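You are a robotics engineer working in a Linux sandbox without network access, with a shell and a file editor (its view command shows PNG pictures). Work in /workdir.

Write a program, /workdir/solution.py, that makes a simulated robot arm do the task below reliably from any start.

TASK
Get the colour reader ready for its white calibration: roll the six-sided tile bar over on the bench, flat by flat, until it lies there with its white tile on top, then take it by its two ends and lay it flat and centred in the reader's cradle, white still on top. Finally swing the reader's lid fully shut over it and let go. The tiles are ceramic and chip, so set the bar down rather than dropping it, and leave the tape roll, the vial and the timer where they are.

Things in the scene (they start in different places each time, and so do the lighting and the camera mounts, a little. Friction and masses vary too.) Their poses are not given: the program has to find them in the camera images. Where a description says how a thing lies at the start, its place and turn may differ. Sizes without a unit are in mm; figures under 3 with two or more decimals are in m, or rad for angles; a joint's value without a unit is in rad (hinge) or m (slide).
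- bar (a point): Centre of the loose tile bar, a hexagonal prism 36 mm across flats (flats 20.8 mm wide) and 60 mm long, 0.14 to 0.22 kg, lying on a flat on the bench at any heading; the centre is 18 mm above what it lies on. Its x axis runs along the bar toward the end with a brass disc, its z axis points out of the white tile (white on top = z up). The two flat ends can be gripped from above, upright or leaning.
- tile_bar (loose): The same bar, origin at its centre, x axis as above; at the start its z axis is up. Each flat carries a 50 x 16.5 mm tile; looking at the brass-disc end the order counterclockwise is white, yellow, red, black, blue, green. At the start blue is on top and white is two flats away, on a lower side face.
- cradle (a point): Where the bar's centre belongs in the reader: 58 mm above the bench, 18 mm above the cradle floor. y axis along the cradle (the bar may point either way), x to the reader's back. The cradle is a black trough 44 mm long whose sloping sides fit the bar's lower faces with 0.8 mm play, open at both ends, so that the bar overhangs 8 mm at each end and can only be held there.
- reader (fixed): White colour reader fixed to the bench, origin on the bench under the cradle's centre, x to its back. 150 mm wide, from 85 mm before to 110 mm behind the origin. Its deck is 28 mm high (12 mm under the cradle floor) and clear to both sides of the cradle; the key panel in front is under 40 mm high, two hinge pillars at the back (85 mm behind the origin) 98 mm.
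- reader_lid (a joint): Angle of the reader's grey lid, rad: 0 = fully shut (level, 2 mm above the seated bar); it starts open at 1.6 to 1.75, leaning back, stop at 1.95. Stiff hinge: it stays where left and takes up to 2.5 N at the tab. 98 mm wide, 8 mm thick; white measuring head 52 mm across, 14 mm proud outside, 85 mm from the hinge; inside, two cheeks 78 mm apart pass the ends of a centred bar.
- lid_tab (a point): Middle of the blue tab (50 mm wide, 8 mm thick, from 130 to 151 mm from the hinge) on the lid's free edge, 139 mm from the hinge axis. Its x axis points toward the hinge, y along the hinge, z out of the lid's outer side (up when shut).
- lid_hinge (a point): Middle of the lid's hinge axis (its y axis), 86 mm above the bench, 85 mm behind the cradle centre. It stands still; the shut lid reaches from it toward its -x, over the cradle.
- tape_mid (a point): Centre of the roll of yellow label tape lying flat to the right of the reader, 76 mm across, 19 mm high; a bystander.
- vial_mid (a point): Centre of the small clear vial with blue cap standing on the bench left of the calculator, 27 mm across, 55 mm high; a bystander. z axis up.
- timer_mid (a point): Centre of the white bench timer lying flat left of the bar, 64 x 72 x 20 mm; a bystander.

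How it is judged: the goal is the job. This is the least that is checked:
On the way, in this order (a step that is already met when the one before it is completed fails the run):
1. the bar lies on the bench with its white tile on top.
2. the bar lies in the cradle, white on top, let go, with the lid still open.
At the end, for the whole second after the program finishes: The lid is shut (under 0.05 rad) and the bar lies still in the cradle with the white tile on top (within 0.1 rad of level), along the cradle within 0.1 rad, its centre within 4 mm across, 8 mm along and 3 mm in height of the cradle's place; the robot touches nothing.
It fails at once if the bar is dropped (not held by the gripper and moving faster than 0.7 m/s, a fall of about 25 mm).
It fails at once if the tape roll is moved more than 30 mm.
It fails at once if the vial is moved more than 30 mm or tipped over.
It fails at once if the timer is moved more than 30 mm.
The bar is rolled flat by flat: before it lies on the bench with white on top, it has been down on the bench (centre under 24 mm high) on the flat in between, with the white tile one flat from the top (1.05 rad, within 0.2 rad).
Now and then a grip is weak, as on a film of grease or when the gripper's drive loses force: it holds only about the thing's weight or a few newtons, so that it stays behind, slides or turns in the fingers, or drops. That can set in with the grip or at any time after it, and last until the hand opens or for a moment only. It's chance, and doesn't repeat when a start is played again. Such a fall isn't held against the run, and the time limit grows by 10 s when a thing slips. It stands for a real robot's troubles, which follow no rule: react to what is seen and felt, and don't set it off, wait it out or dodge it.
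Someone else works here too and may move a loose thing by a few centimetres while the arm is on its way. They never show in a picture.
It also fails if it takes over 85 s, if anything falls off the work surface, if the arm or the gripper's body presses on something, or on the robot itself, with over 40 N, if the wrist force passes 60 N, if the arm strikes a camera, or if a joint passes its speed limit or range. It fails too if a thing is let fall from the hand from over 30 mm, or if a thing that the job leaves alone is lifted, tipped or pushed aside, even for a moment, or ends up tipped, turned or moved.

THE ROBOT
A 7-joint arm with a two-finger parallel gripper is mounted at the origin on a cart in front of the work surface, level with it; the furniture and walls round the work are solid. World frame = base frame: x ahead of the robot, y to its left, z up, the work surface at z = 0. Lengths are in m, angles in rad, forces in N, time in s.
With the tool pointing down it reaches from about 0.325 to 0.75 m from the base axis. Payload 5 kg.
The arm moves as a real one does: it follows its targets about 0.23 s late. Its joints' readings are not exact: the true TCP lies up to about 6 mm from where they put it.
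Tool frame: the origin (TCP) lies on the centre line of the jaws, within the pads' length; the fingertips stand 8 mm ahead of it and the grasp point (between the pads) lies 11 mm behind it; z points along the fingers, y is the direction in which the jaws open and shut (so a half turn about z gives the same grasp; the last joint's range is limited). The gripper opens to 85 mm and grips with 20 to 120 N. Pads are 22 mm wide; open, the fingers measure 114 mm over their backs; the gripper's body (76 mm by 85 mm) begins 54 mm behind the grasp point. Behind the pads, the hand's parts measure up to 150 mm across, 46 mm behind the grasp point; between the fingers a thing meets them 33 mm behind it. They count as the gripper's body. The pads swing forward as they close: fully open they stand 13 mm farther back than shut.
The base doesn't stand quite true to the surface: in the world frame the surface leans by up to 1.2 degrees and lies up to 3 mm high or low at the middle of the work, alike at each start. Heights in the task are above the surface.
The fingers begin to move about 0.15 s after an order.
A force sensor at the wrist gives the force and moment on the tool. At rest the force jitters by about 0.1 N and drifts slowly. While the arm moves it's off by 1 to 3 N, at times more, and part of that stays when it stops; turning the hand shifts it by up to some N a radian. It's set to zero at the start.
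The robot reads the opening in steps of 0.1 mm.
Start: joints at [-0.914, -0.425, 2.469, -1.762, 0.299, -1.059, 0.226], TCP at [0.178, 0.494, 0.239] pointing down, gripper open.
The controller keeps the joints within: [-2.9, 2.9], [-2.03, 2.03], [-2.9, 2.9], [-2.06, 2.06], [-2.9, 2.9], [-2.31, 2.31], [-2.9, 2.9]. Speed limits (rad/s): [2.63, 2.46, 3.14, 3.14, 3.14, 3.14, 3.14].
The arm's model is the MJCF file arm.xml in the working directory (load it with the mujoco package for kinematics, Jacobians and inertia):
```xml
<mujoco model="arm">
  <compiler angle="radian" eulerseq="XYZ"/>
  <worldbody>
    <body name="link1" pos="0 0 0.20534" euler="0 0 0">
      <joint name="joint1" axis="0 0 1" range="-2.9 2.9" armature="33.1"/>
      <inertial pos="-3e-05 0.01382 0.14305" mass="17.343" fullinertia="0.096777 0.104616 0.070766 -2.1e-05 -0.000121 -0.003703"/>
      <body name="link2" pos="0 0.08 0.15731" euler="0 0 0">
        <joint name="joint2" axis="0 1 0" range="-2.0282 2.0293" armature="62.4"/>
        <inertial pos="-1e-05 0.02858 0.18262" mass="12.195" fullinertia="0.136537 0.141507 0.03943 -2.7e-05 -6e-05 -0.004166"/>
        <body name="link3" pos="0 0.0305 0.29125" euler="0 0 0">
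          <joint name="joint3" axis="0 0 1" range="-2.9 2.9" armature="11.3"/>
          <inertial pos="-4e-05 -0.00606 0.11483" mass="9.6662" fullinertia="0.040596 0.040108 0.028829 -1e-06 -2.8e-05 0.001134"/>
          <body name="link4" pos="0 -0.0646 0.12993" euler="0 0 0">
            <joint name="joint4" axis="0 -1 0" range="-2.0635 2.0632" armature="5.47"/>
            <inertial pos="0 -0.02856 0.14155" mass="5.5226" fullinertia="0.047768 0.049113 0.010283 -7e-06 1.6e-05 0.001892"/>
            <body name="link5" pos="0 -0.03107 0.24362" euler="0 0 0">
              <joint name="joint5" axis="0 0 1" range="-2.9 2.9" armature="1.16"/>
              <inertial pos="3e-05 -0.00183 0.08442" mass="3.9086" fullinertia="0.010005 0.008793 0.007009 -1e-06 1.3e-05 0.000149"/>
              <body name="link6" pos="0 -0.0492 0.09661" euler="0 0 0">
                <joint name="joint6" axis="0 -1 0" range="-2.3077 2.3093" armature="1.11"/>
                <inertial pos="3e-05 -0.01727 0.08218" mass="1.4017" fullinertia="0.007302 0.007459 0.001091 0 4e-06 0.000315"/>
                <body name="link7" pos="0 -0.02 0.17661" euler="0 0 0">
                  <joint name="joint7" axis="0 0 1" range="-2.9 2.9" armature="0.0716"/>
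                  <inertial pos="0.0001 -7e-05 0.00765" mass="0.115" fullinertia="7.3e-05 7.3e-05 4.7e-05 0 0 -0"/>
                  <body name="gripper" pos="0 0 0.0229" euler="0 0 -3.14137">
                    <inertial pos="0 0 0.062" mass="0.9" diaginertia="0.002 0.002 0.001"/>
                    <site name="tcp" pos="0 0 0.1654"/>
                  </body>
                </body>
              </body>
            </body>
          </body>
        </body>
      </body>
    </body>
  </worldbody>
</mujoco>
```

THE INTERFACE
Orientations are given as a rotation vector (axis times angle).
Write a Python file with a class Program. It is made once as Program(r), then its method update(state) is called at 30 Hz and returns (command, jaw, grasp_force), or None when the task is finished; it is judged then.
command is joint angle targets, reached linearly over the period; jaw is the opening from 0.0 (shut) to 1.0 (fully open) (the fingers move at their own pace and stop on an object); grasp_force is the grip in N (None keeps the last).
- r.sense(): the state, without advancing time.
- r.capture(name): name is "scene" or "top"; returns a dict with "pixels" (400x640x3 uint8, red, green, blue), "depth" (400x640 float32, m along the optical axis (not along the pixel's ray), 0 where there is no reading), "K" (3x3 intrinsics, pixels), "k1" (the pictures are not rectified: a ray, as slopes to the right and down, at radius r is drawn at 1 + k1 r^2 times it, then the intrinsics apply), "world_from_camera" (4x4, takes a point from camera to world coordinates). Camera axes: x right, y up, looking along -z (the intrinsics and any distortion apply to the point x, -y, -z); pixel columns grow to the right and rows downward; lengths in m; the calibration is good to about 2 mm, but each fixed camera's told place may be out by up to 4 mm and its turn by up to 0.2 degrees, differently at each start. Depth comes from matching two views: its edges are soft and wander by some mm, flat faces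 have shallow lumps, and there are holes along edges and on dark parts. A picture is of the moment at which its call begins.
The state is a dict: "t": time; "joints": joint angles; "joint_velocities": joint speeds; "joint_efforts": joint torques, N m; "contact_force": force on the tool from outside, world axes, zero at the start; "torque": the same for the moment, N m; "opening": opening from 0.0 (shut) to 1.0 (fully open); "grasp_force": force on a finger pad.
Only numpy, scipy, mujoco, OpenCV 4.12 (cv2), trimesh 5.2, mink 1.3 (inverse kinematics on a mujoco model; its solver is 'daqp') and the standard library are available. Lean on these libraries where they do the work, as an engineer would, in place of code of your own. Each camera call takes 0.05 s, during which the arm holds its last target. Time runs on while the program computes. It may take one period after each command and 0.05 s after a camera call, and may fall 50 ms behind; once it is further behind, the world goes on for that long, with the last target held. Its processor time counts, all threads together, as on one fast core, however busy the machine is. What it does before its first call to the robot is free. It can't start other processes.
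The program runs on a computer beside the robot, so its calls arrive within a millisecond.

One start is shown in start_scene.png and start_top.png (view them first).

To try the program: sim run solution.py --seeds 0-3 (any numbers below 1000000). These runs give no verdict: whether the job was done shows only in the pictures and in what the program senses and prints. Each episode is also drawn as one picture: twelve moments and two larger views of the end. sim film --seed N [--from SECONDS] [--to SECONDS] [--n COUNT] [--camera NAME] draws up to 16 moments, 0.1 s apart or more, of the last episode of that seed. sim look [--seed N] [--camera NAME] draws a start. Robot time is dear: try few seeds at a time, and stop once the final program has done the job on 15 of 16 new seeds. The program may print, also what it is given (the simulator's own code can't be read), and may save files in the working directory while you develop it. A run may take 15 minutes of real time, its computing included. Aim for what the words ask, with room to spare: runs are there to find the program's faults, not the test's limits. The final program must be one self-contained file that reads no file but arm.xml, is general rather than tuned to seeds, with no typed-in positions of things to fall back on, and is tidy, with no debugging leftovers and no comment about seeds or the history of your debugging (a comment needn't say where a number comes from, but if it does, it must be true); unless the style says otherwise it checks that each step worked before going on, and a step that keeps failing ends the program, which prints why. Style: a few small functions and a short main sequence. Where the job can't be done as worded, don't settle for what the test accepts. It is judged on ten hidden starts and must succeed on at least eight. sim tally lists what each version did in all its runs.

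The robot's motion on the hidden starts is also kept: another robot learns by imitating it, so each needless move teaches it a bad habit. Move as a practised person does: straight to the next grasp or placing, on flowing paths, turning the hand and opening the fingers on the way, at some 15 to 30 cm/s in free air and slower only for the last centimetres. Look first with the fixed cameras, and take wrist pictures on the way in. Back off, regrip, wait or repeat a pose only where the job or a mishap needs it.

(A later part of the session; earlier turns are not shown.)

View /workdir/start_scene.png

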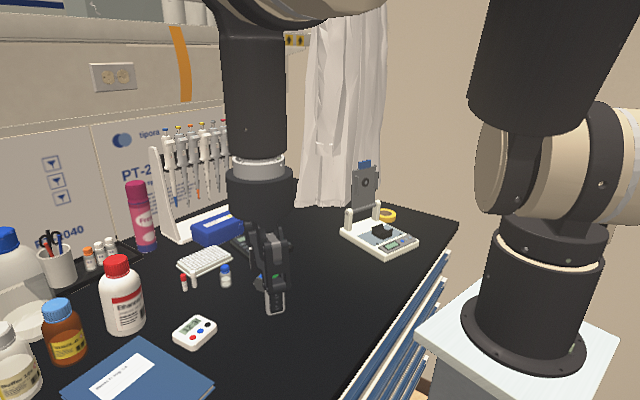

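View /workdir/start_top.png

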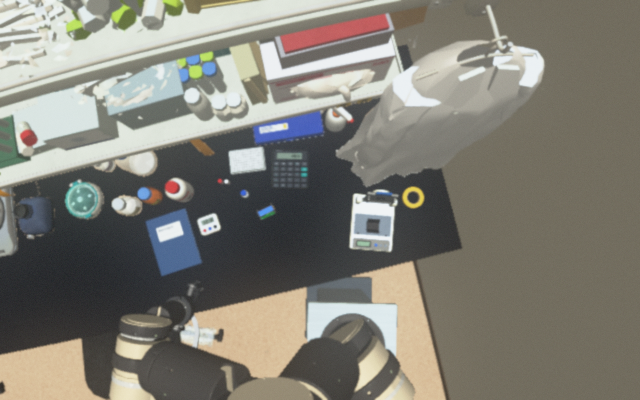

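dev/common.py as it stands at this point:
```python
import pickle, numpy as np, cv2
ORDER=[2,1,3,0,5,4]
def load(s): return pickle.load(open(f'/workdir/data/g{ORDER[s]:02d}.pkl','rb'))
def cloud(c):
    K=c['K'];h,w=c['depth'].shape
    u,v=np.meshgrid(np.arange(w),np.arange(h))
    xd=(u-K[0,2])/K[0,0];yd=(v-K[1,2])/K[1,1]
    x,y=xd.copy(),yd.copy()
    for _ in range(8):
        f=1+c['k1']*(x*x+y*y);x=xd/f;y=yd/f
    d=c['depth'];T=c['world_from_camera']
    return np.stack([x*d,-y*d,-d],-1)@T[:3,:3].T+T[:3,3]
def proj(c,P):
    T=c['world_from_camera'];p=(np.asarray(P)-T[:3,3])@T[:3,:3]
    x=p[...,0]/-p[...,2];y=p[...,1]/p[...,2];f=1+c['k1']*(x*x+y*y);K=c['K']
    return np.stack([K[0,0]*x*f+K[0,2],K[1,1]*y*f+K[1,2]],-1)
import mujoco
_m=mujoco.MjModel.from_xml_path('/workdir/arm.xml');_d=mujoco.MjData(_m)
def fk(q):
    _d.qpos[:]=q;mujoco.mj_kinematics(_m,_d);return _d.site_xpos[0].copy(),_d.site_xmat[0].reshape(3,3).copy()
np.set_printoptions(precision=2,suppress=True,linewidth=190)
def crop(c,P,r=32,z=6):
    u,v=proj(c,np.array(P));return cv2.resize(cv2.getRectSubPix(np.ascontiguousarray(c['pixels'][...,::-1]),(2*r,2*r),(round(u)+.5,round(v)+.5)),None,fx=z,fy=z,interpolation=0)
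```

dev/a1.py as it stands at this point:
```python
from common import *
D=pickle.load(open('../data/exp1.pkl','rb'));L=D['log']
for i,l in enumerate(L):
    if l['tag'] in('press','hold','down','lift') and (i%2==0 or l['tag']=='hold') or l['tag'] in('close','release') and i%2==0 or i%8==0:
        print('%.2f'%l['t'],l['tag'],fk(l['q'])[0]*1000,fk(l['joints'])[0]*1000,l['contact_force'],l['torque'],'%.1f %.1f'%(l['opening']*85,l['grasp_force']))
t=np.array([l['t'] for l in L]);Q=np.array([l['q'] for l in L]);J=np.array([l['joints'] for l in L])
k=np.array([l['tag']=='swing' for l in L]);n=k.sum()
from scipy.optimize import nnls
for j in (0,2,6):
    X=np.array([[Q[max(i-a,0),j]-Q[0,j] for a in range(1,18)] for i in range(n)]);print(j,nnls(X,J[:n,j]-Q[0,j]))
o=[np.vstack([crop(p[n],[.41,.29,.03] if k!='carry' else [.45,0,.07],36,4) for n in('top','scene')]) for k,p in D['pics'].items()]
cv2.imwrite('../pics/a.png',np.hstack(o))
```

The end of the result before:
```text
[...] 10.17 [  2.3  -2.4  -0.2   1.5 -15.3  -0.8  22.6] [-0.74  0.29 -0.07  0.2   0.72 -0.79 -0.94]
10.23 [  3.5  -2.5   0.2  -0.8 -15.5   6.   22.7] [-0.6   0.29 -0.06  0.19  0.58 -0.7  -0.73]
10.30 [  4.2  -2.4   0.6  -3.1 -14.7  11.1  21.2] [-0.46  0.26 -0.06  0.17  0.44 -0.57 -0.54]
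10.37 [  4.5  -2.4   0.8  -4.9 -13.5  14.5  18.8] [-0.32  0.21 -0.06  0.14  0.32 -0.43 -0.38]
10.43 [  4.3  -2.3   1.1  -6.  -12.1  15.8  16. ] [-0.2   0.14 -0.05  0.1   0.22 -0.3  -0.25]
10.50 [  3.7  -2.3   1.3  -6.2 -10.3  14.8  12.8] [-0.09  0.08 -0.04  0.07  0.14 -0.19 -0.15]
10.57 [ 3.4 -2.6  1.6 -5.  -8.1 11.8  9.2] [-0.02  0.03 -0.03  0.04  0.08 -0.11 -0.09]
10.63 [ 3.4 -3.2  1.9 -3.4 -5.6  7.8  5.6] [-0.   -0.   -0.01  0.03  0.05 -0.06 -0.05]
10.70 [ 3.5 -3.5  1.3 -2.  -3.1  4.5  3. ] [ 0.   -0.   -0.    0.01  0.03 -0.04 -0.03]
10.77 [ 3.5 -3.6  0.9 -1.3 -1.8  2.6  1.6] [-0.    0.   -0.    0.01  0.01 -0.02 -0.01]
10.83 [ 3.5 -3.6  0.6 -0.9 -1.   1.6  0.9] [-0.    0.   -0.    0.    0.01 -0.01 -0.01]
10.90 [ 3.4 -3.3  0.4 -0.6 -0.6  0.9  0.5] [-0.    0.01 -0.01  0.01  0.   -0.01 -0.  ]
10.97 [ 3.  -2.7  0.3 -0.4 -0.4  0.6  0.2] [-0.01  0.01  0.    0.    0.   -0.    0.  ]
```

```bash
cd /workdir/dev; cat > id2.py <<'E'
exec(open('id1.py').read().split('def sim')[0])
W,H=1800,200;img=np.full((7*H,W,3),255,np.uint8)
def plot(j,x,y,col,sc):
    pts=np.c_[x/t[-1]*W,j*H+H/2-y*sc].astype(np.int32);cv2.polylines(img,[pts],False,col,1,cv2.LINE_AA)
def sim(x,j):
    d,tau,a2=x
    u=np.interp(tt-d,tt,C[:,j])-C[0,j]
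    bb,aa=signal.bilinear([1],[a2,tau,1],500);return np.interp(t,tt,signal.lfilter(bb,aa,u))+C[0,j]
for j in range(7):
    s=least_squares(lambda x:(sim(x,j)-J[:,j])[free]*1000,[.12,.1,.001],bounds=([0,0,0],[.3,.3,.02]),x_scale=[.01,.01,.001]);print(j,s.x,np.sqrt(np.mean(s.fun**2)))
    plot(j,t,0*t,(200,200,200),1);plot(j,t,(J[:,j]-sim(s.x,j))*1000,(0,0,255),15);plot(j,t,np.array([l['joint_velocities'][j] for l in L]),(255,0,0),60)
for k in range(20): cv2.putText(img,str(k),(int(k/t[-1]*W),12),0,.4,(0,0,0))
cv2.imwrite('../pics/a.png',img)
E
python id2.py
```

View /workdir/pics/a.png

```text
0 [0.1148 0.1096 0.0031] 1.03168599950617
1 [0.1224 0.0992 0.0046] 2.5128684278666076
2 [0.0919 0.1321 0.0031] 0.8163350248490262
3 [0.0969 0.1318 0.0017] 0.8286998480294916
4 [0.07   0.1561 0.0046] 0.6176315261517975
5 [0.073  0.1534 0.0042] 0.7822959050529568
6 [0.0551 0.1695 0.0066] 0.22063832883443824
```

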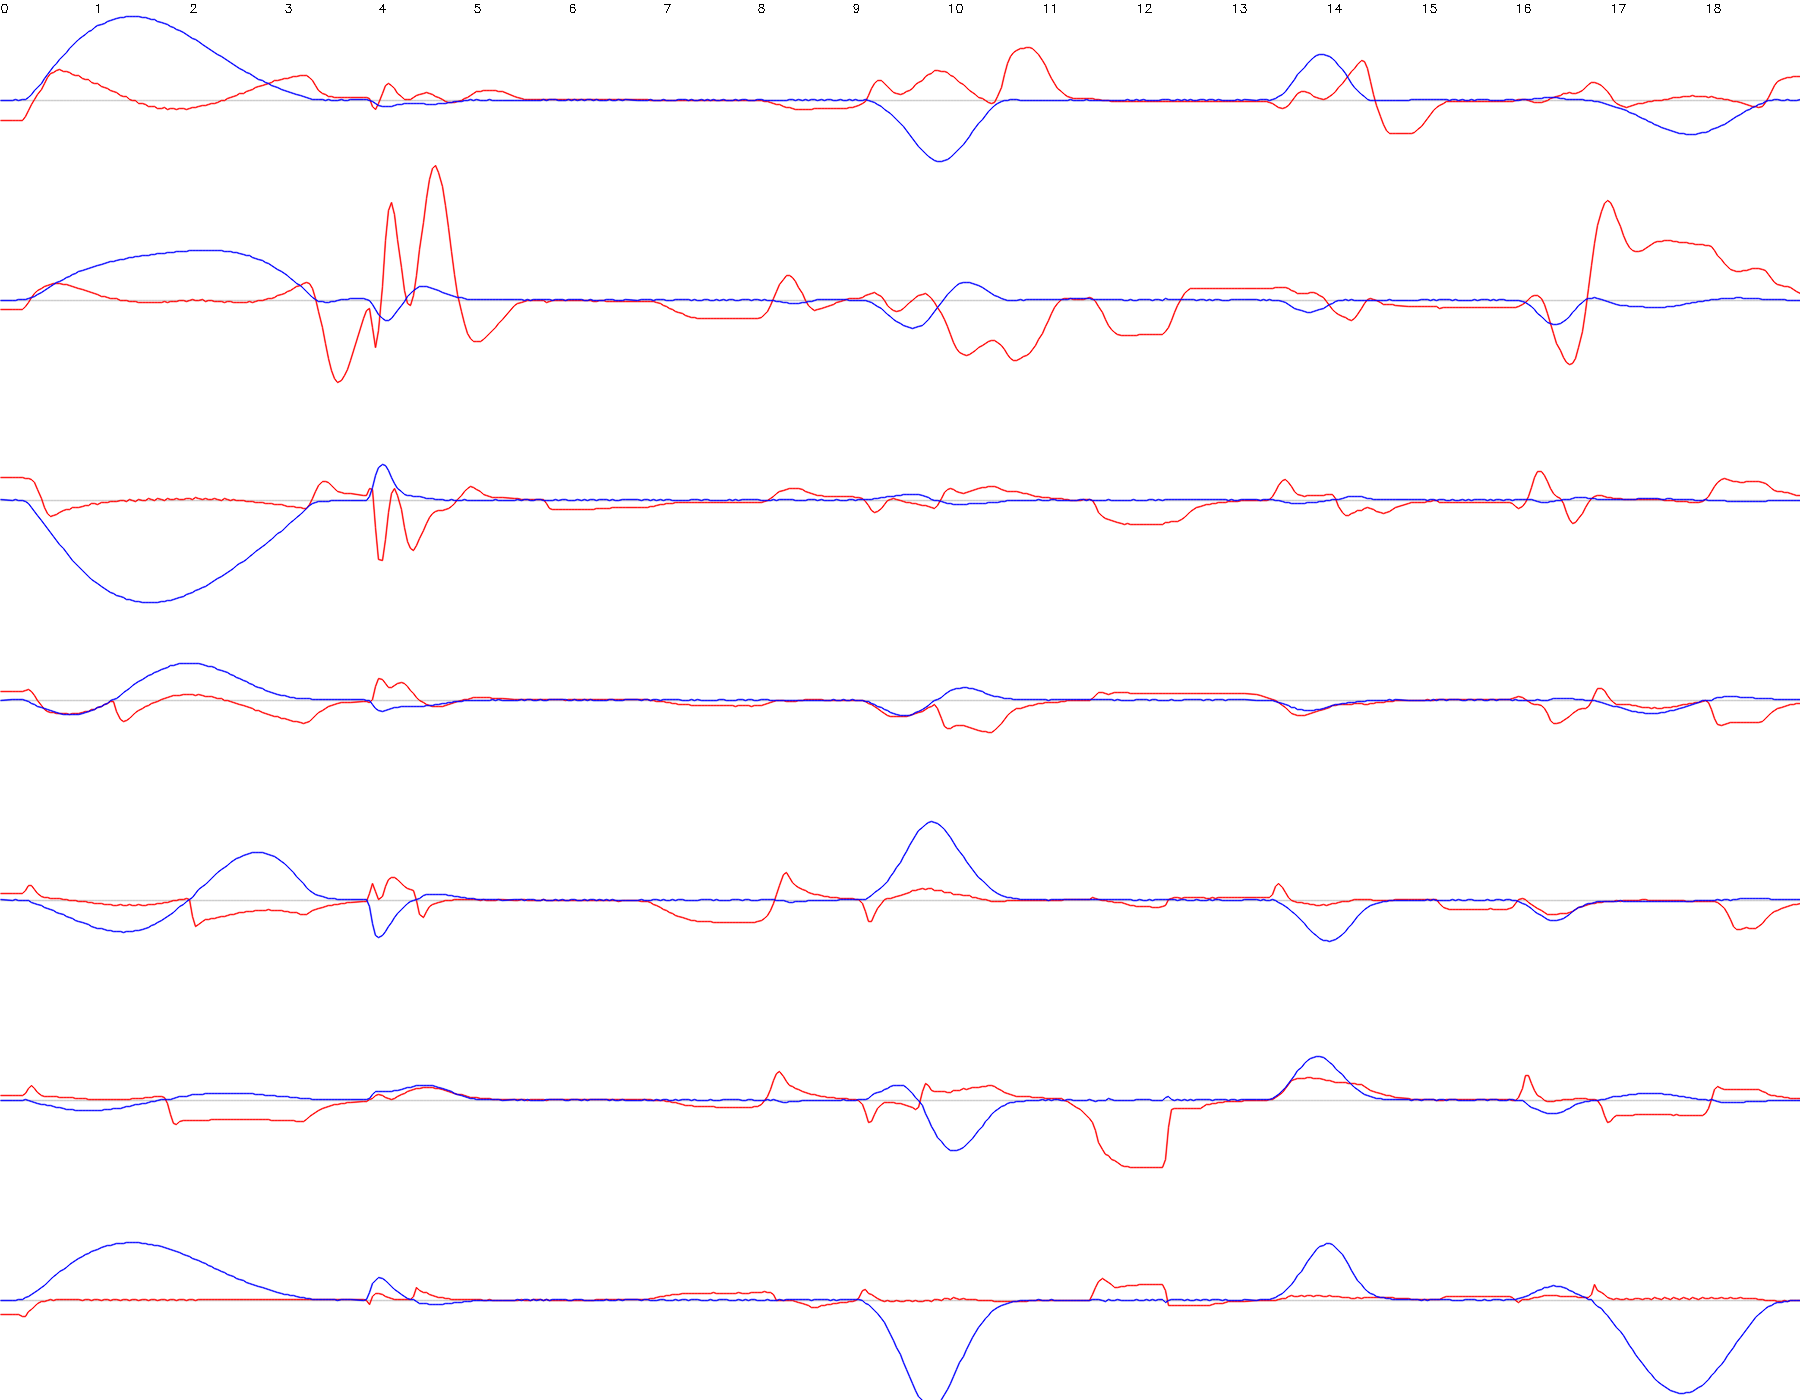

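```bash
cd /workdir/dev; cat > v4.py <<'E'
from common import *
C={0:(.495,-.035,-.24),2:(.478,-.008,-.2),3:(.47,-.075,.03),5:(.423,.026,-.09)}
rows=[]
for s,(x,y,a) in C.items():
    d=load(s);o=[]
    for n in('top','scene'):
        c=dict(d[n]);c['pixels']=((c['pixels'].astype(int)+d[n+'2']['pixels'])//2).astype(np.uint8)
        c['pixels']=(255*(c['pixels']/255)**.7).astype(np.uint8)
        o.append(crop(c,[x+.01,y,.04 if n=='top' else .08],55 if n=='scene' else 44,8 if n=='scene' else 10))
    rows.append(np.hstack(o))
cv2.imwrite('../pics/a.png',np.vstack(rows[2:]))
E
python v4.py
```

View /workdir/pics/a.png

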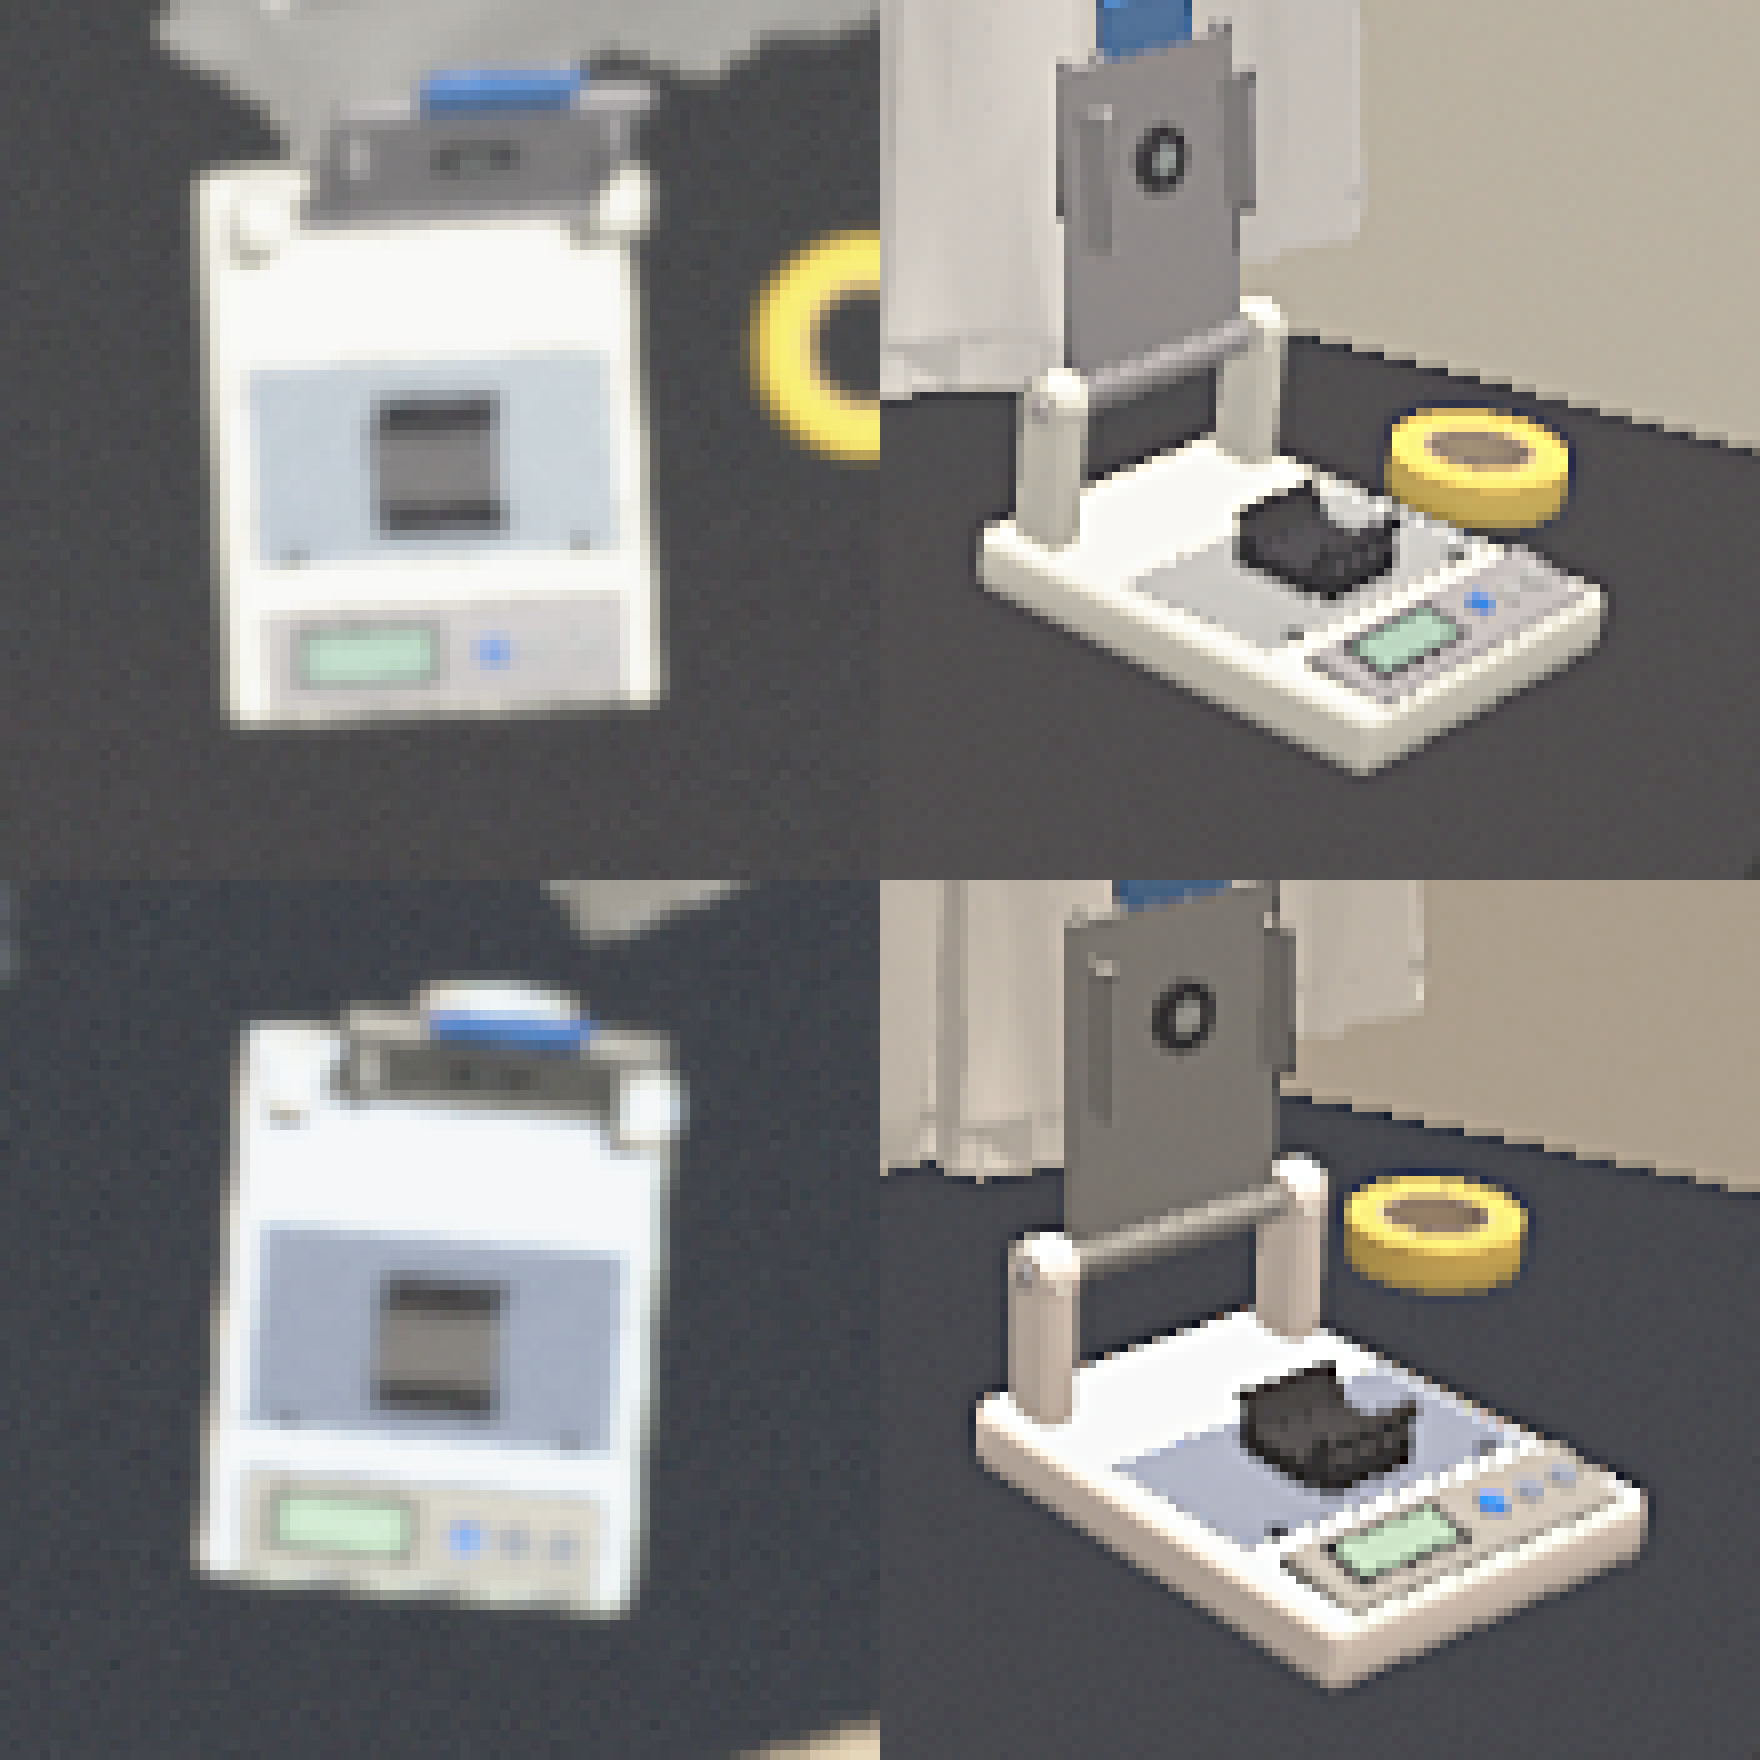

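```bash
cd /workdir; cat > solution.py <<'E'
"""Roll the tile bar white side up, lay it in the reader's cradle and shut the lid.

Everything is worked out in the bench frame: the world frame tipped and raised so that the bench is z = 0.
A pose is (x, y, z, yaw, roll). For the bar, yaw is the heading of its axis and roll is 0 with white on top.
For the hand, the point is the TCP, yaw is the heading of the jaws' travel and roll is its lean about that line.
"""
from collections import namedtuple
from itertools import product

import cv2
import mink
import mujoco
import numpy as np
from scipy.interpolate import BPoly
from scipy.optimize import least_squares
from scipy.spatial.transform import Rotation

# The bar and the reader.
FLAT = np.pi / 3
BAR_LENGTH, BAR_HEIGHT, FLAT_WIDTH = 0.060, 0.018, 0.0208
WHITE, YELLOW, RED, BLACK, BLUE, GREEN = range(6)
DECK_HEIGHT, SEAT_HEIGHT = 0.028, 0.058
HINGE = np.array([0.085, 0.0, 0.086])
TAB_RADIUS, LID_HALF, LID_WIDEST = 0.139, 0.004, 1.75

# The arm and the hand.
RATE, LAG_TICKS = 30, 7
STIFFNESS = 25e3                 # N/m, of the arm pressing on something hard
GRIP = 22.0                      # N; light, so that the pads slip before the wrist is overloaded
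STROKE, PAD_HALF = 0.085, 0.011
TIPS_SHUT, TIPS_ON_BAR = 0.008, 0.003    # fingertips ahead of the TCP
TIP_CLEARANCE = 0.0095           # between fingertips and bench while gripping
JAW_OPEN, JAW_LOOSE, JAW_SHUT = 1.0, 0.92, 0.0
WRIST_LENGTH, WRIST_REACH = 0.365, (0.43, 0.73)
ELBOW_FORWARD = np.array([1.3, 0.7, -0.4, -1.6, 0.4, -1.0, 0.0])
UNFOLD_TIME = 2.4
UNFOLD_BULGE = np.zeros((2, 7))

Reader = namedtuple("Reader", "x y yaw")
Plan = namedtuple("Plan", "grasp spot turn")     # hand pose; where to lay the bar down; roll to give it there
UP = np.array([0.0, 0.0, 1.0, 0.0, 0.0])


class Failure(Exception):
    """A step has failed for good."""


# ---------------------------------------------------------------- geometry

def wrap(angle, period=2 * np.pi):
    return (angle + period / 2) % period - period / 2


def axes(pose):
    """Rotation matrix of a pose, or of each in an array of poses."""
    return Rotation.from_euler("ZX", np.asarray(pose)[..., 3:]).as_matrix()


def backed(pose, distance):
    """The pose drawn back along its own z axis; for the hand that is away from the fingertips."""
    return pose + np.r_[distance * axes(pose)[:, 2], 0, 0]


def on_reader(reader, point):
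    return axes([0, 0, 0, reader.yaw, 0]) @ point + [reader.x, reader.y, 0]


def carried(hand, start, end):
    """Where a hand holding the bar has to be for the bar to go from start to end."""
    offset = axes(end) @ axes(start).T @ (hand[:3] - start[:3])
    sense = np.sign(np.cos(hand[3] - start[3]))
    return np.r_[end[:3] + offset, hand[3] + end[3] - start[3], hand[4] + sense * (end[4] - start[4])]


def rolled(bar, angle):
    """The bar after tipping by an angle of up to one flat over its lower edge."""
    side = -np.sign(angle) * np.array([-np.sin(bar[3]), np.cos(bar[3]), 0, 0, 0])
    tilt = abs(angle) - FLAT / 2
    return bar + FLAT_WIDTH * (0.5 + np.sin(tilt)) * side + [0, 0, FLAT_WIDTH * np.cos(tilt) - BAR_HEIGHT, 0, angle]


def on_bench(bar):
    return bar[2] < BAR_HEIGHT + 0.012


def flats_to_go(bar):
    """Signed number of flats that the bar has to be rolled for white to come on top."""
    return -round(wrap(bar[4]) / FLAT)


# ---------------------------------------------------------------- seeing

class Camera:
    """A fixed camera and its latest picture, in the bench frame."""

    def __init__(self, robot, name):
        self.robot, self.name = robot, name
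        shot = robot.capture(name)
        self.K, self.k1, self.pose = shot["K"], shot["k1"], shot["world_from_camera"].copy()
        self.shot = shot
        rows, columns = np.indices(shot["depth"].shape, np.float32)
        self.rays = self.rays_at(np.dstack([columns, rows]))
        self.develop()

    def rays_at(self, pixels):
        slopes = cv2.undistortPoints(pixels.reshape(-1, 1, 2), self.K, np.array([self.k1, 0, 0, 0]))
        slopes = slopes.reshape(pixels.shape)
        return np.stack([slopes[..., 0], -slopes[..., 1], -np.ones_like(slopes[..., 0])], -1)

    def snap(self):
        self.shot = self.robot.capture(self.name)
        self.develop()

    def develop(self):
        """Work out each pixel's point (NaN without depth) and its share of each tile colour."""
        self.depth = np.where(self.shot["depth"] > 0, self.shot["depth"], np.float32("nan"))
        self.points = cv2.transform(self.rays * self.depth[..., None], self.pose[:3])
        r, g, b = cv2.split(self.shot["pixels"].astype(np.float32))
        low, high = cv2.min(cv2.min(r, g), b), cv2.max(cv2.max(r, g), b)
        strength = {WHITE: 2 * low - high - 40, YELLOW: cv2.min(r, g) - 1.5 * b, RED: r - 1.6 * g,
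                    BLUE: b - cv2.max(r, g), GREEN: g - cv2.max(r, b)}
        self.colours = {colour: np.maximum(s, 0) / np.maximum(cv2.dilate(s, np.ones((5, 5))), 30)
                        for colour, s in strength.items()}

    def correct(self, transform):
        self.pose = transform @ self.pose
        self.points = cv2.transform(self.points, transform[:3])

    def project(self, points):
        """Column, row and depth of points."""
        x, y, z = np.moveaxis((points - self.pose[:3, 3]) @ self.pose[:3, :3], -1, 0)
        scale = (1 + self.k1 * (x * x + y * y) / (z * z)) / z
        return (np.float32(self.K[0, 2] - self.K[0, 0] * x * scale),
                np.float32(self.K[1, 2] + self.K[1, 1] * y * scale), -z)

    def at_height(self, pixels, height):
        """Where the pixels' rays meet a level plane."""
        rays = self.rays_at(pixels) @ self.pose[:3, :3].T
        return self.pose[:3, 3] + rays * ((height - self.pose[2, 3]) / rays[:, 2:])

    def work_area(self, low, high):
        """Mask of the pixels that lie between two heights and within the arm's reach."""
        x, y, z = cv2.split(self.points)
        return (z > low) & (z < high) & (x > 0.25) & (x * x + y * y < 0.75 ** 2)


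def fit_bench(camera):
    """The bench's plane as (slope in x, slope in y, height at the origin)."""
    points = camera.points[camera.work_area(-0.02, 0.02) & (camera.shot["pixels"].max(-1) < 90)][::8]
    terms = np.c_[points[:, :2], np.ones(len(points))]
    return least_squares(lambda p: terms @ p - points[:, 2], np.zeros(3), loss="cauchy", f_scale=0.004).x


def plane_frame(plane):
    frame = np.eye(4)
    frame[:3, :3], frame[2, 3] = Rotation.from_rotvec([plane[1], -plane[0], 0]).as_matrix(), plane[2]
    return frame


def guess_reader(camera):
    """Rough pose of the reader: the cradle is the dark hole in the largest light thing of deck height."""
    light = camera.shot["pixels"].min(-1) > 110
    _, labels, stats, _ = cv2.connectedComponentsWithStats(np.uint8(light & camera.work_area(0.015, 0.05)))
    if len(stats) < 2:
        raise Failure("the reader is not in sight")
    deck = labels == 1 + stats[1:, cv2.CC_STAT_AREA].argmax()
    inside = cv2.fillConvexPoly(np.zeros(deck.shape, np.uint8), cv2.convexHull(cv2.findNonZero(np.uint8(deck))), 1)
    cradle = cv2.erode(inside & ~light & camera.work_area(0.035, 0.07), np.ones((3, 3))) > 0
    if not cradle.any():
        raise Failure("the reader's cradle is not in sight")
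    heading = cv2.minAreaRect(np.float32(camera.points[deck][:, :2]))[2]
    return Reader(*np.median(camera.points[cradle][:, :2], axis=0), wrap(np.radians(heading), np.pi / 2))


def fit_reader(camera, guess):
    """Fit the reader's front, left and right edges to its outline against the dark bench."""
    zoom, half = 4, 60
    corner = np.round(camera.project(np.array([guess.x, guess.y, DECK_HEIGHT]))[:2]) - half
    grey = cv2.getRectSubPix(camera.shot["pixels"], (2 * half + 1,) * 2, tuple(map(float, corner + half))).mean(-1)
    grey = cv2.resize(grey, None, fx=zoom, fy=zoom)
    window = np.ones((4 * zoom + 1,) * 2)
    darkest, lightest = cv2.erode(grey, window), cv2.dilate(grey, window)
    above = np.uint8(grey > (darkest + lightest) / 2)
    edge = (cv2.morphologyEx(above, cv2.MORPH_GRADIENT, np.ones((3, 3))) > 0) & (darkest < 75) & (lightest > 140)
    pixels = np.float32((np.argwhere(edge)[::3, ::-1] + 0.5) / zoom - 0.5 + corner)
    foot, rim = camera.at_height(pixels, 0.0), camera.at_height(pixels, DECK_HEIGHT)

    def misses(reader):
        turn = axes([0, 0, 0, reader[2], 0])[:2, :2]
        (x, y), (rim_x, rim_y) = (((p[:, :2] - reader[:2]) @ turn).T for p in (foot, rim))
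        return np.min([np.hypot(x + 0.085, np.maximum(abs(y) - 0.065, 0)),
                       np.hypot(y - 0.075, np.maximum(abs(x + 0.01) - 0.065, 0)),
                       np.hypot(rim_y + 0.075, np.maximum(abs(rim_x + 0.01) - 0.065, 0))], axis=0)

    reader = np.array(guess)
    for scale in (0.008, 0.002):
        reader = least_squares(misses, reader, loss="arctan", f_scale=scale, x_scale=[1, 1, 10]).x
    if np.sum(misses(reader) < 0.003) < 100:
        raise Failure(f"the reader's outline is not clear in the {camera.name} camera")
    return Reader(*reader)


TILE_NORMALS = Rotation.from_rotvec(np.outer(np.arange(6) * FLAT, [1, 0, 0])).apply([0, 0, 1])
TILE_POINTS = np.array([[BAR_HEIGHT * n + [along, 0, 0] + across * np.cross(n, [1, 0, 0])
                         for along in np.linspace(-0.023, 0.023, 12) for across in (-0.0055, 0, 0.0055)]
                        for n in TILE_NORMALS])


def agreement(cameras, poses):
    """For each bar pose: pixels that bear it out less those that speak against it, and pixels not hidden."""
    turns = axes(poses)
    support, shown = np.zeros((2, len(poses)))
    for camera, colour in product(cameras, (WHITE, YELLOW, RED, BLUE, GREEN)):
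        sight = camera.pose[:3, 3] - poses[:, :3]
        facing = np.sum(turns @ TILE_NORMALS[colour] * sight, 1) / np.linalg.norm(sight, axis=1) ** 3
        pixels = np.maximum(facing, 0) * camera.K[0, 0] ** 2 * 0.050 * 0.0165
        if not pixels.any():
            continue
        u, v, depth = camera.project(TILE_POINTS[colour] @ turns.transpose(0, 2, 1) + poses[:, None, :3])
        gap = np.nan_to_num(cv2.remap(camera.depth, u, v, cv2.INTER_NEAREST) - depth, nan=-1.0)
        near = 1 / (1 + (gap / 0.012) ** 2)
        match = cv2.remap(camera.colours[colour], u, v, cv2.INTER_LINEAR)
        visible = np.where(gap > 0, 1, np.maximum(near, match * (gap > -0.03)))
        support += pixels * np.mean(2 * match * near - visible, 1)
        shown += pixels * np.mean(visible, 1)
    return support, shown


def fit_bar(cameras, guess):
    """Refine a bar pose by shrinking random search. Returns the pose and its support, which is 0 if it is poor."""
    pose, spread = guess.copy(), np.array([0.005, 0.005, 0.004, 0.08, 0.12])
    if on_bench(pose):
        pose[2], pose[4], spread[[2, 4]] = BAR_HEIGHT, FLAT * round(pose[4] / FLAT), 0
    random = np.random.default_rng(0)
    for shrink in 0.7 ** np.arange(7):
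        steps = shrink * spread * random.standard_normal((24, 5))
        trials = np.vstack([pose + steps, pose - steps])
        pose = trials[np.argsort(agreement(cameras, trials)[0])[-6:]].mean(0)
    (support,), (shown,) = agreement(cameras, pose[None])
    return pose, support if support > max(10, 0.35 * shown) else 0


def bar_guesses(camera):
    """Bar poses that would explain the coloured patches of about a tile's size."""
    area = camera.work_area(0.004, 0.13)
    for colour in (YELLOW, RED, BLUE, GREEN):
        _, labels, stats, _ = cv2.connectedComponentsWithStats(np.uint8(area & (camera.colours[colour] > 0.6)))
        for label in np.flatnonzero((stats[:, cv2.CC_STAT_AREA] > 8) & (stats[:, cv2.CC_STAT_AREA] < 400)):
            left, top, width, height = stats[label, :4]
            box = np.s_[top:top + height, left:left + width]
            points = camera.points[box][labels[box] == label]
            long_way = np.linalg.eigh(np.cov(points[:, :2].T))[1][:, 1]
            for sense, tilt in product((1, -1), np.arange(-2, 3) * FLAT):
                tile = np.r_[points.mean(0), np.arctan2(*(sense * long_way[::-1])), tilt]
                yield backed(tile, -BAR_HEIGHT) - [0, 0, 0, 0, colour * FLAT]


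def find_bar(cameras, expected=None):
    """The bar's pose, or None if it isn't in sight."""
    fits = [] if expected is None else [fit_bar(cameras, expected)]
    if not (fits and fits[0][1] and same_place(fits[0][0], expected)):
        guesses = np.array([guess for camera in cameras for guess in bar_guesses(camera)]).reshape(-1, 5)
        if len(guesses):
            fits += [fit_bar(cameras, guess) for guess in guesses[np.argsort(agreement(cameras, guesses)[0])[-3:]]]
    pose, support = max(fits, key=lambda fit: fit[1], default=(None, 0))
    return np.r_[pose[:4], wrap(pose[4])] if support else None


def same_place(seen, expected):
    """Whether two bar poses differ by no more than camera and arm can disagree."""
    return np.linalg.norm(seen[:3] - expected[:3]) < 0.014 and np.all(abs(wrap(seen[3:] - expected[3:])) < 0.3)


def lid_angle(cameras, reader):
    """The lid's angle from its blue tab, or None if the tab is hidden."""
    points = np.vstack([c.points[(c.colours[BLUE] > 0.7) & c.work_area(0.07, 0.25)] for c in cameras])
    x, y, z = ((points - on_reader(reader, HINGE)) @ axes([0, 0, 0, reader.yaw, 0])).T
    tab = (abs(y) < 0.025) & (abs(np.hypot(x, z) - TAB_RADIUS) < 0.012)
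    return np.median(np.arctan2(z[tab], -x[tab])) if tab.sum() > 15 else None
E
cat > dev/t1.py <<'E'
import sys,time;sys.path.insert(0,'/workdir')
from common import load,pickle,np,cv2,fk
from solution import *
class R:
    def __init__(s,d): s.d=d
    def capture(s,n): return s.d[n]
def setup(d):
    r=R(d);t0=time.process_time();cams=[Camera(r,'top'),Camera(r,'scene')];t1=time.process_time()
    pl=[fit_bench(c) for c in cams]
    for c,p in zip(cams,pl): c.correct(np.linalg.inv(plane_frame(p)))
    t2=time.process_time();g=guess_reader(cams[0]);a=fit_reader(cams[0],g);b=fit_reader(cams[1],a);t3=time.process_time()
    print('z',[round((p@[.45,.2,1])*1000,1) for p in pl],'guess',np.array(g)*1000,'top',np.array(a)*1000,'scene-top',(np.array(b)-a)*1000,'ms',np.diff([t0,t1,t2,t3])*1000)
    T=np.eye(4);T[:2,3]=np.array(a[:2])-b[:2];cams[1].correct(T)
    return r,cams,a,plane_frame(np.mean(pl,0))
def show(cams,e=None):
    for cs in (cams,cams[:1],cams[1:]):
        t0=time.process_time();b=find_bar(cs,e);t=time.process_time()-t0
        print('    ',[c.name for c in cs],None if b is None else (b*1000,np.ravel(agreement(cs,b[None]))),'%.0f ms'%(t*1000))
if __name__=='__main__':
    for s in range(6):
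        r,cams,a,W=setup(load(s));show(cams);print('    lid',lid_angle(cams,a),lid_angle(cams[:1],a))
    D=pickle.load(open('../data/exp1.pkl','rb'))['pics'];r,cams,a,W=setup(D['start'])
    for k,d in D.items():
        r.d=d;t0=time.process_time();[c.snap() for c in cams];print(k,(np.linalg.inv(W)@np.r_[fk(d['state']['joints'])[0],1])*1000,(time.process_time()-t0)*1000);show(cams)
E
cd dev; OMP_NUM_THREADS=1 OPENBLAS_NUM_THREADS=1 python t1.py
```

```text
Traceback (most recent call last):
  File "/workdir/dev/t1.py", line 21, in <module>
    r,cams,a,W=setup(load(s));show(cams);print('    lid',lid_angle(cams,a),lid_angle(cams[:1],a))
               ~~~~~^^^^^^^^^
  File "/workdir/dev/t1.py", line 11, in setup
    t2=time.process_time();g=guess_reader(cams[0]);a=fit_reader(cams[0],g);b=fit_reader(cams[1],a);t3=time.process_time()
                             ~~~~~~~~~~~~^^^^^^^^^
  File "/workdir/solution.py", line 171, in guess_reader
    heading = cv2.minAreaRect(np.float32(camera.points[deck][:, :2]))[2]
              ~~~~~~~~~~~~~~~^^^^^^^^^^^^^^^^^^^^^^^^^^^^^^^^^^^^^^^^
cv2.error: OpenCV(4.12.0) /io/opencv/modules/imgproc/src/convhull.cpp:143: error: (-215:Assertion failed) total >= 0 && (depth == CV_32F || depth == CV_32S) in function 'convexHull'
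```

```bash
cd /workdir; sed -i 's/np.float32(camera.points\[deck\]\[:, :2\])/camera.points[deck][:, :2].copy()/' solution.py; cd dev; OMP_NUM_THREADS=1 OPENBLAS_NUM_THREADS=1 python t1.py
```

```text
z [np.float64(1.5), np.float64(-3.3)] guess [ 497.18  -34.48 -258.28] top [ 495.87  -33.9  -244.  ] scene-top [ 2.7  -2.89 -7.55] ms [665.97  42.49 139.94]
     ['top', 'scene'] None 160 ms
     ['top'] (array([ 476.6 ,  387.23,   18.  , 1721.17, 2094.4 ]), array([55.34, 90.45])) 81 ms
     ['scene'] (array([ 467.68,  388.61,   18.  , 1734.06, 2094.4 ]), array([ 60.13, 118.39])) 68 ms
    lid None None
z [np.float64(-7.0), np.float64(-5.3)] guess [518.49  22.18 222.87] top [519.07  21.08 222.54] scene-top [ 12.94 -10.91   2.69] ms [486.59  51.5  133.09]
     ['top', 'scene'] (array([ 454.25,  238.55,   18.  , -759.69, 2094.4 ]), array([ 63.31, 102.55])) 150 ms
     ['top'] (array([ 454.22,  238.46,   18.  , -758.35, 2094.4 ]), array([ 63.29, 102.56])) 91 ms
     ['scene'] None 92 ms
    lid 1.631865652329969 1.6910419812886257
z [np.float64(-0.7), np.float64(-6.5)] guess [ 482.64   -4.62 -222.22] top [ 477.67   -6.09 -207.22] scene-top [ 4.89  1.9  -2.4 ] ms [131.57  71.19 138.86]
     ['top', 'scene'] (array([  468.87,   326.61,    18.  , -2924.02,  2094.4 ]), array([ 78.29, 156.58])) 176 ms
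     ['top'] (array([  472.64,   327.16,    18.  , -2916.72,  2094.4 ]), array([50.47, 87.66])) 79 ms
     ['scene'] (array([ 464.41,  327.83,   18.  , 3260.96, 2094.4 ]), array([42.99, 69.49])) 90 ms
    lid 1.5790910827954032 1.6483121370381688
z [np.float64(-1.0), np.float64(-1.0)] guess [463.17 -72.82  27.43] top [468.28 -75.57  42.23] scene-top [ 9.37 -2.97 -1.54] ms [144.79  70.73 174.65]
     ['top', 'scene'] (array([  433.37,   289.99,    18.  , -2239.97,  2094.4 ]), array([58.2 , 95.14])) 200 ms
     ['top'] (array([  433.11,   289.81,    18.  , -2244.35,  2094.4 ]), array([58.81, 93.47])) 81 ms
     ['scene'] None 86 ms
    lid 1.6585503331629055 1.7133787045606588
z [np.float64(-4.7), np.float64(0.3)] guess [ 456.18  -26.13 -221.57] top [ 449.58  -22.26 -212.94] scene-top [ 9.8  -1.26  1.97] ms [142.85  59.75 236.89]
     ['top', 'scene'] None 115 ms
     ['top'] (array([  469.73,   310.78,    18.  , -2016.32,  2094.4 ]), array([63.67, 98.17])) 52 ms
     ['scene'] (array([  456.25,   308.17,    18.  , -2201.6 ,  2094.4 ]), array([ 75.03, 131.9 ])) 63 ms
    lid 1.6462437645953256 1.7416114025084102
z [np.float64(-5.6), np.float64(0.0)] guess [ 431.5    34.27 -110.77] top [ 421.3    26.41 -110.76] scene-top [10.46  2.46 10.69] ms [ 92.14  37.4  102.15]
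     ['top', 'scene'] (array([  400.39,   301.64,    18.  , -2627.3 ,  2094.4 ]), array([58.13, 92.6 ])) 104 ms
     ['top'] (array([  401.26,   302.28,    18.  , -2617.37,  2094.4 ]), array([57.95, 89.89])) 43 ms
     ['scene'] None 54 ms
    lid 1.528796395151292 1.6261619992750926
z [np.float64(-5.6), np.float64(-0.1)] guess [ 424.7    27.66 -115.69] top [ 421.26   26.18 -108.45] scene-top [100.05  -5.2   36.01] ms [198.99  36.71 233.49]
start [ 181.69  494.57  244.32 1000.  ] 43.34857300000028
     ['top', 'scene'] None 171 ms
     ['top'] (array([  402.22,   303.25,    18.  , -2621.69,  2094.4 ]), array([56.19, 89.21])) 81 ms
     ['scene'] None 62 ms
hover [ 387.01  333.3    78.65 1000.  ] 29.4056359999999
     ['top', 'scene'] None 112 ms
     ['top'] (array([  400.98,   301.66,    18.  , -2622.4 ,  2094.4 ]), array([50.08, 90.21])) 69 ms
     ['scene'] (array([  302.07,   307.53,    18.  , -2599.59,  2094.4 ]), array([182.99, 261.81])) 100 ms
open [ 402.86  302.18   16.87 1000.  ] 49.30091199999964
     ['top', 'scene'] (array([  401.75,   301.59,    18.  , -2592.04,  2094.4 ]), array([52.43, 88.27])) 164 ms
     ['top'] (array([  401.59,   301.51,    18.  , -2592.33,  2094.4 ]), array([52.58, 88.03])) 84 ms
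     ['scene'] (array([  302.19,   308.01,    18.  , -2590.63,  2094.4 ]), array([114.21, 193.29])) 101 ms
closed [ 403.22  301.44   16.68 1000.  ] 52.85467900000107
     ['top', 'scene'] (array([  404.27,   302.77,    18.  , -2631.23,  2094.4 ]), array([52.3 , 89.61])) 168 ms
     ['top'] (array([  404.27,   302.77,    18.  , -2631.23,  2094.4 ]), array([52.59, 89.3 ])) 88 ms
     ['scene'] (array([  305.03,   307.64,    18.  , -2612.54,  2094.4 ]), array([101.1 , 173.03])) 101 ms
rolled [ 411.59  285.82   18.74 1000.  ] 41.993600999999714
     ['top', 'scene'] (array([  313.88,   292.24,    18.  , -2637.98,  1047.2 ]), array([154.7 , 256.12])) 188 ms
     ['top'] None 81 ms
     ['scene'] (array([  313.88,   292.24,    18.  , -2637.98,  1047.2 ]), array([154.74, 256.05])) 120 ms
upright [ 413.01  283.83   16.31 1000.  ] 58.83428299999949
     ['top', 'scene'] None 184 ms
     ['top'] None 80 ms
     ['scene'] (array([  313.82,   292.31,    18.  , -2623.63,  1047.2 ]), array([158.85, 254.95])) 124 ms
carry [ 461.22   -8.87  103.38 1000.  ] 53.07720099999891
     ['top', 'scene'] None 190 ms
     ['top'] None 84 ms
     ['scene'] None 112 ms
```

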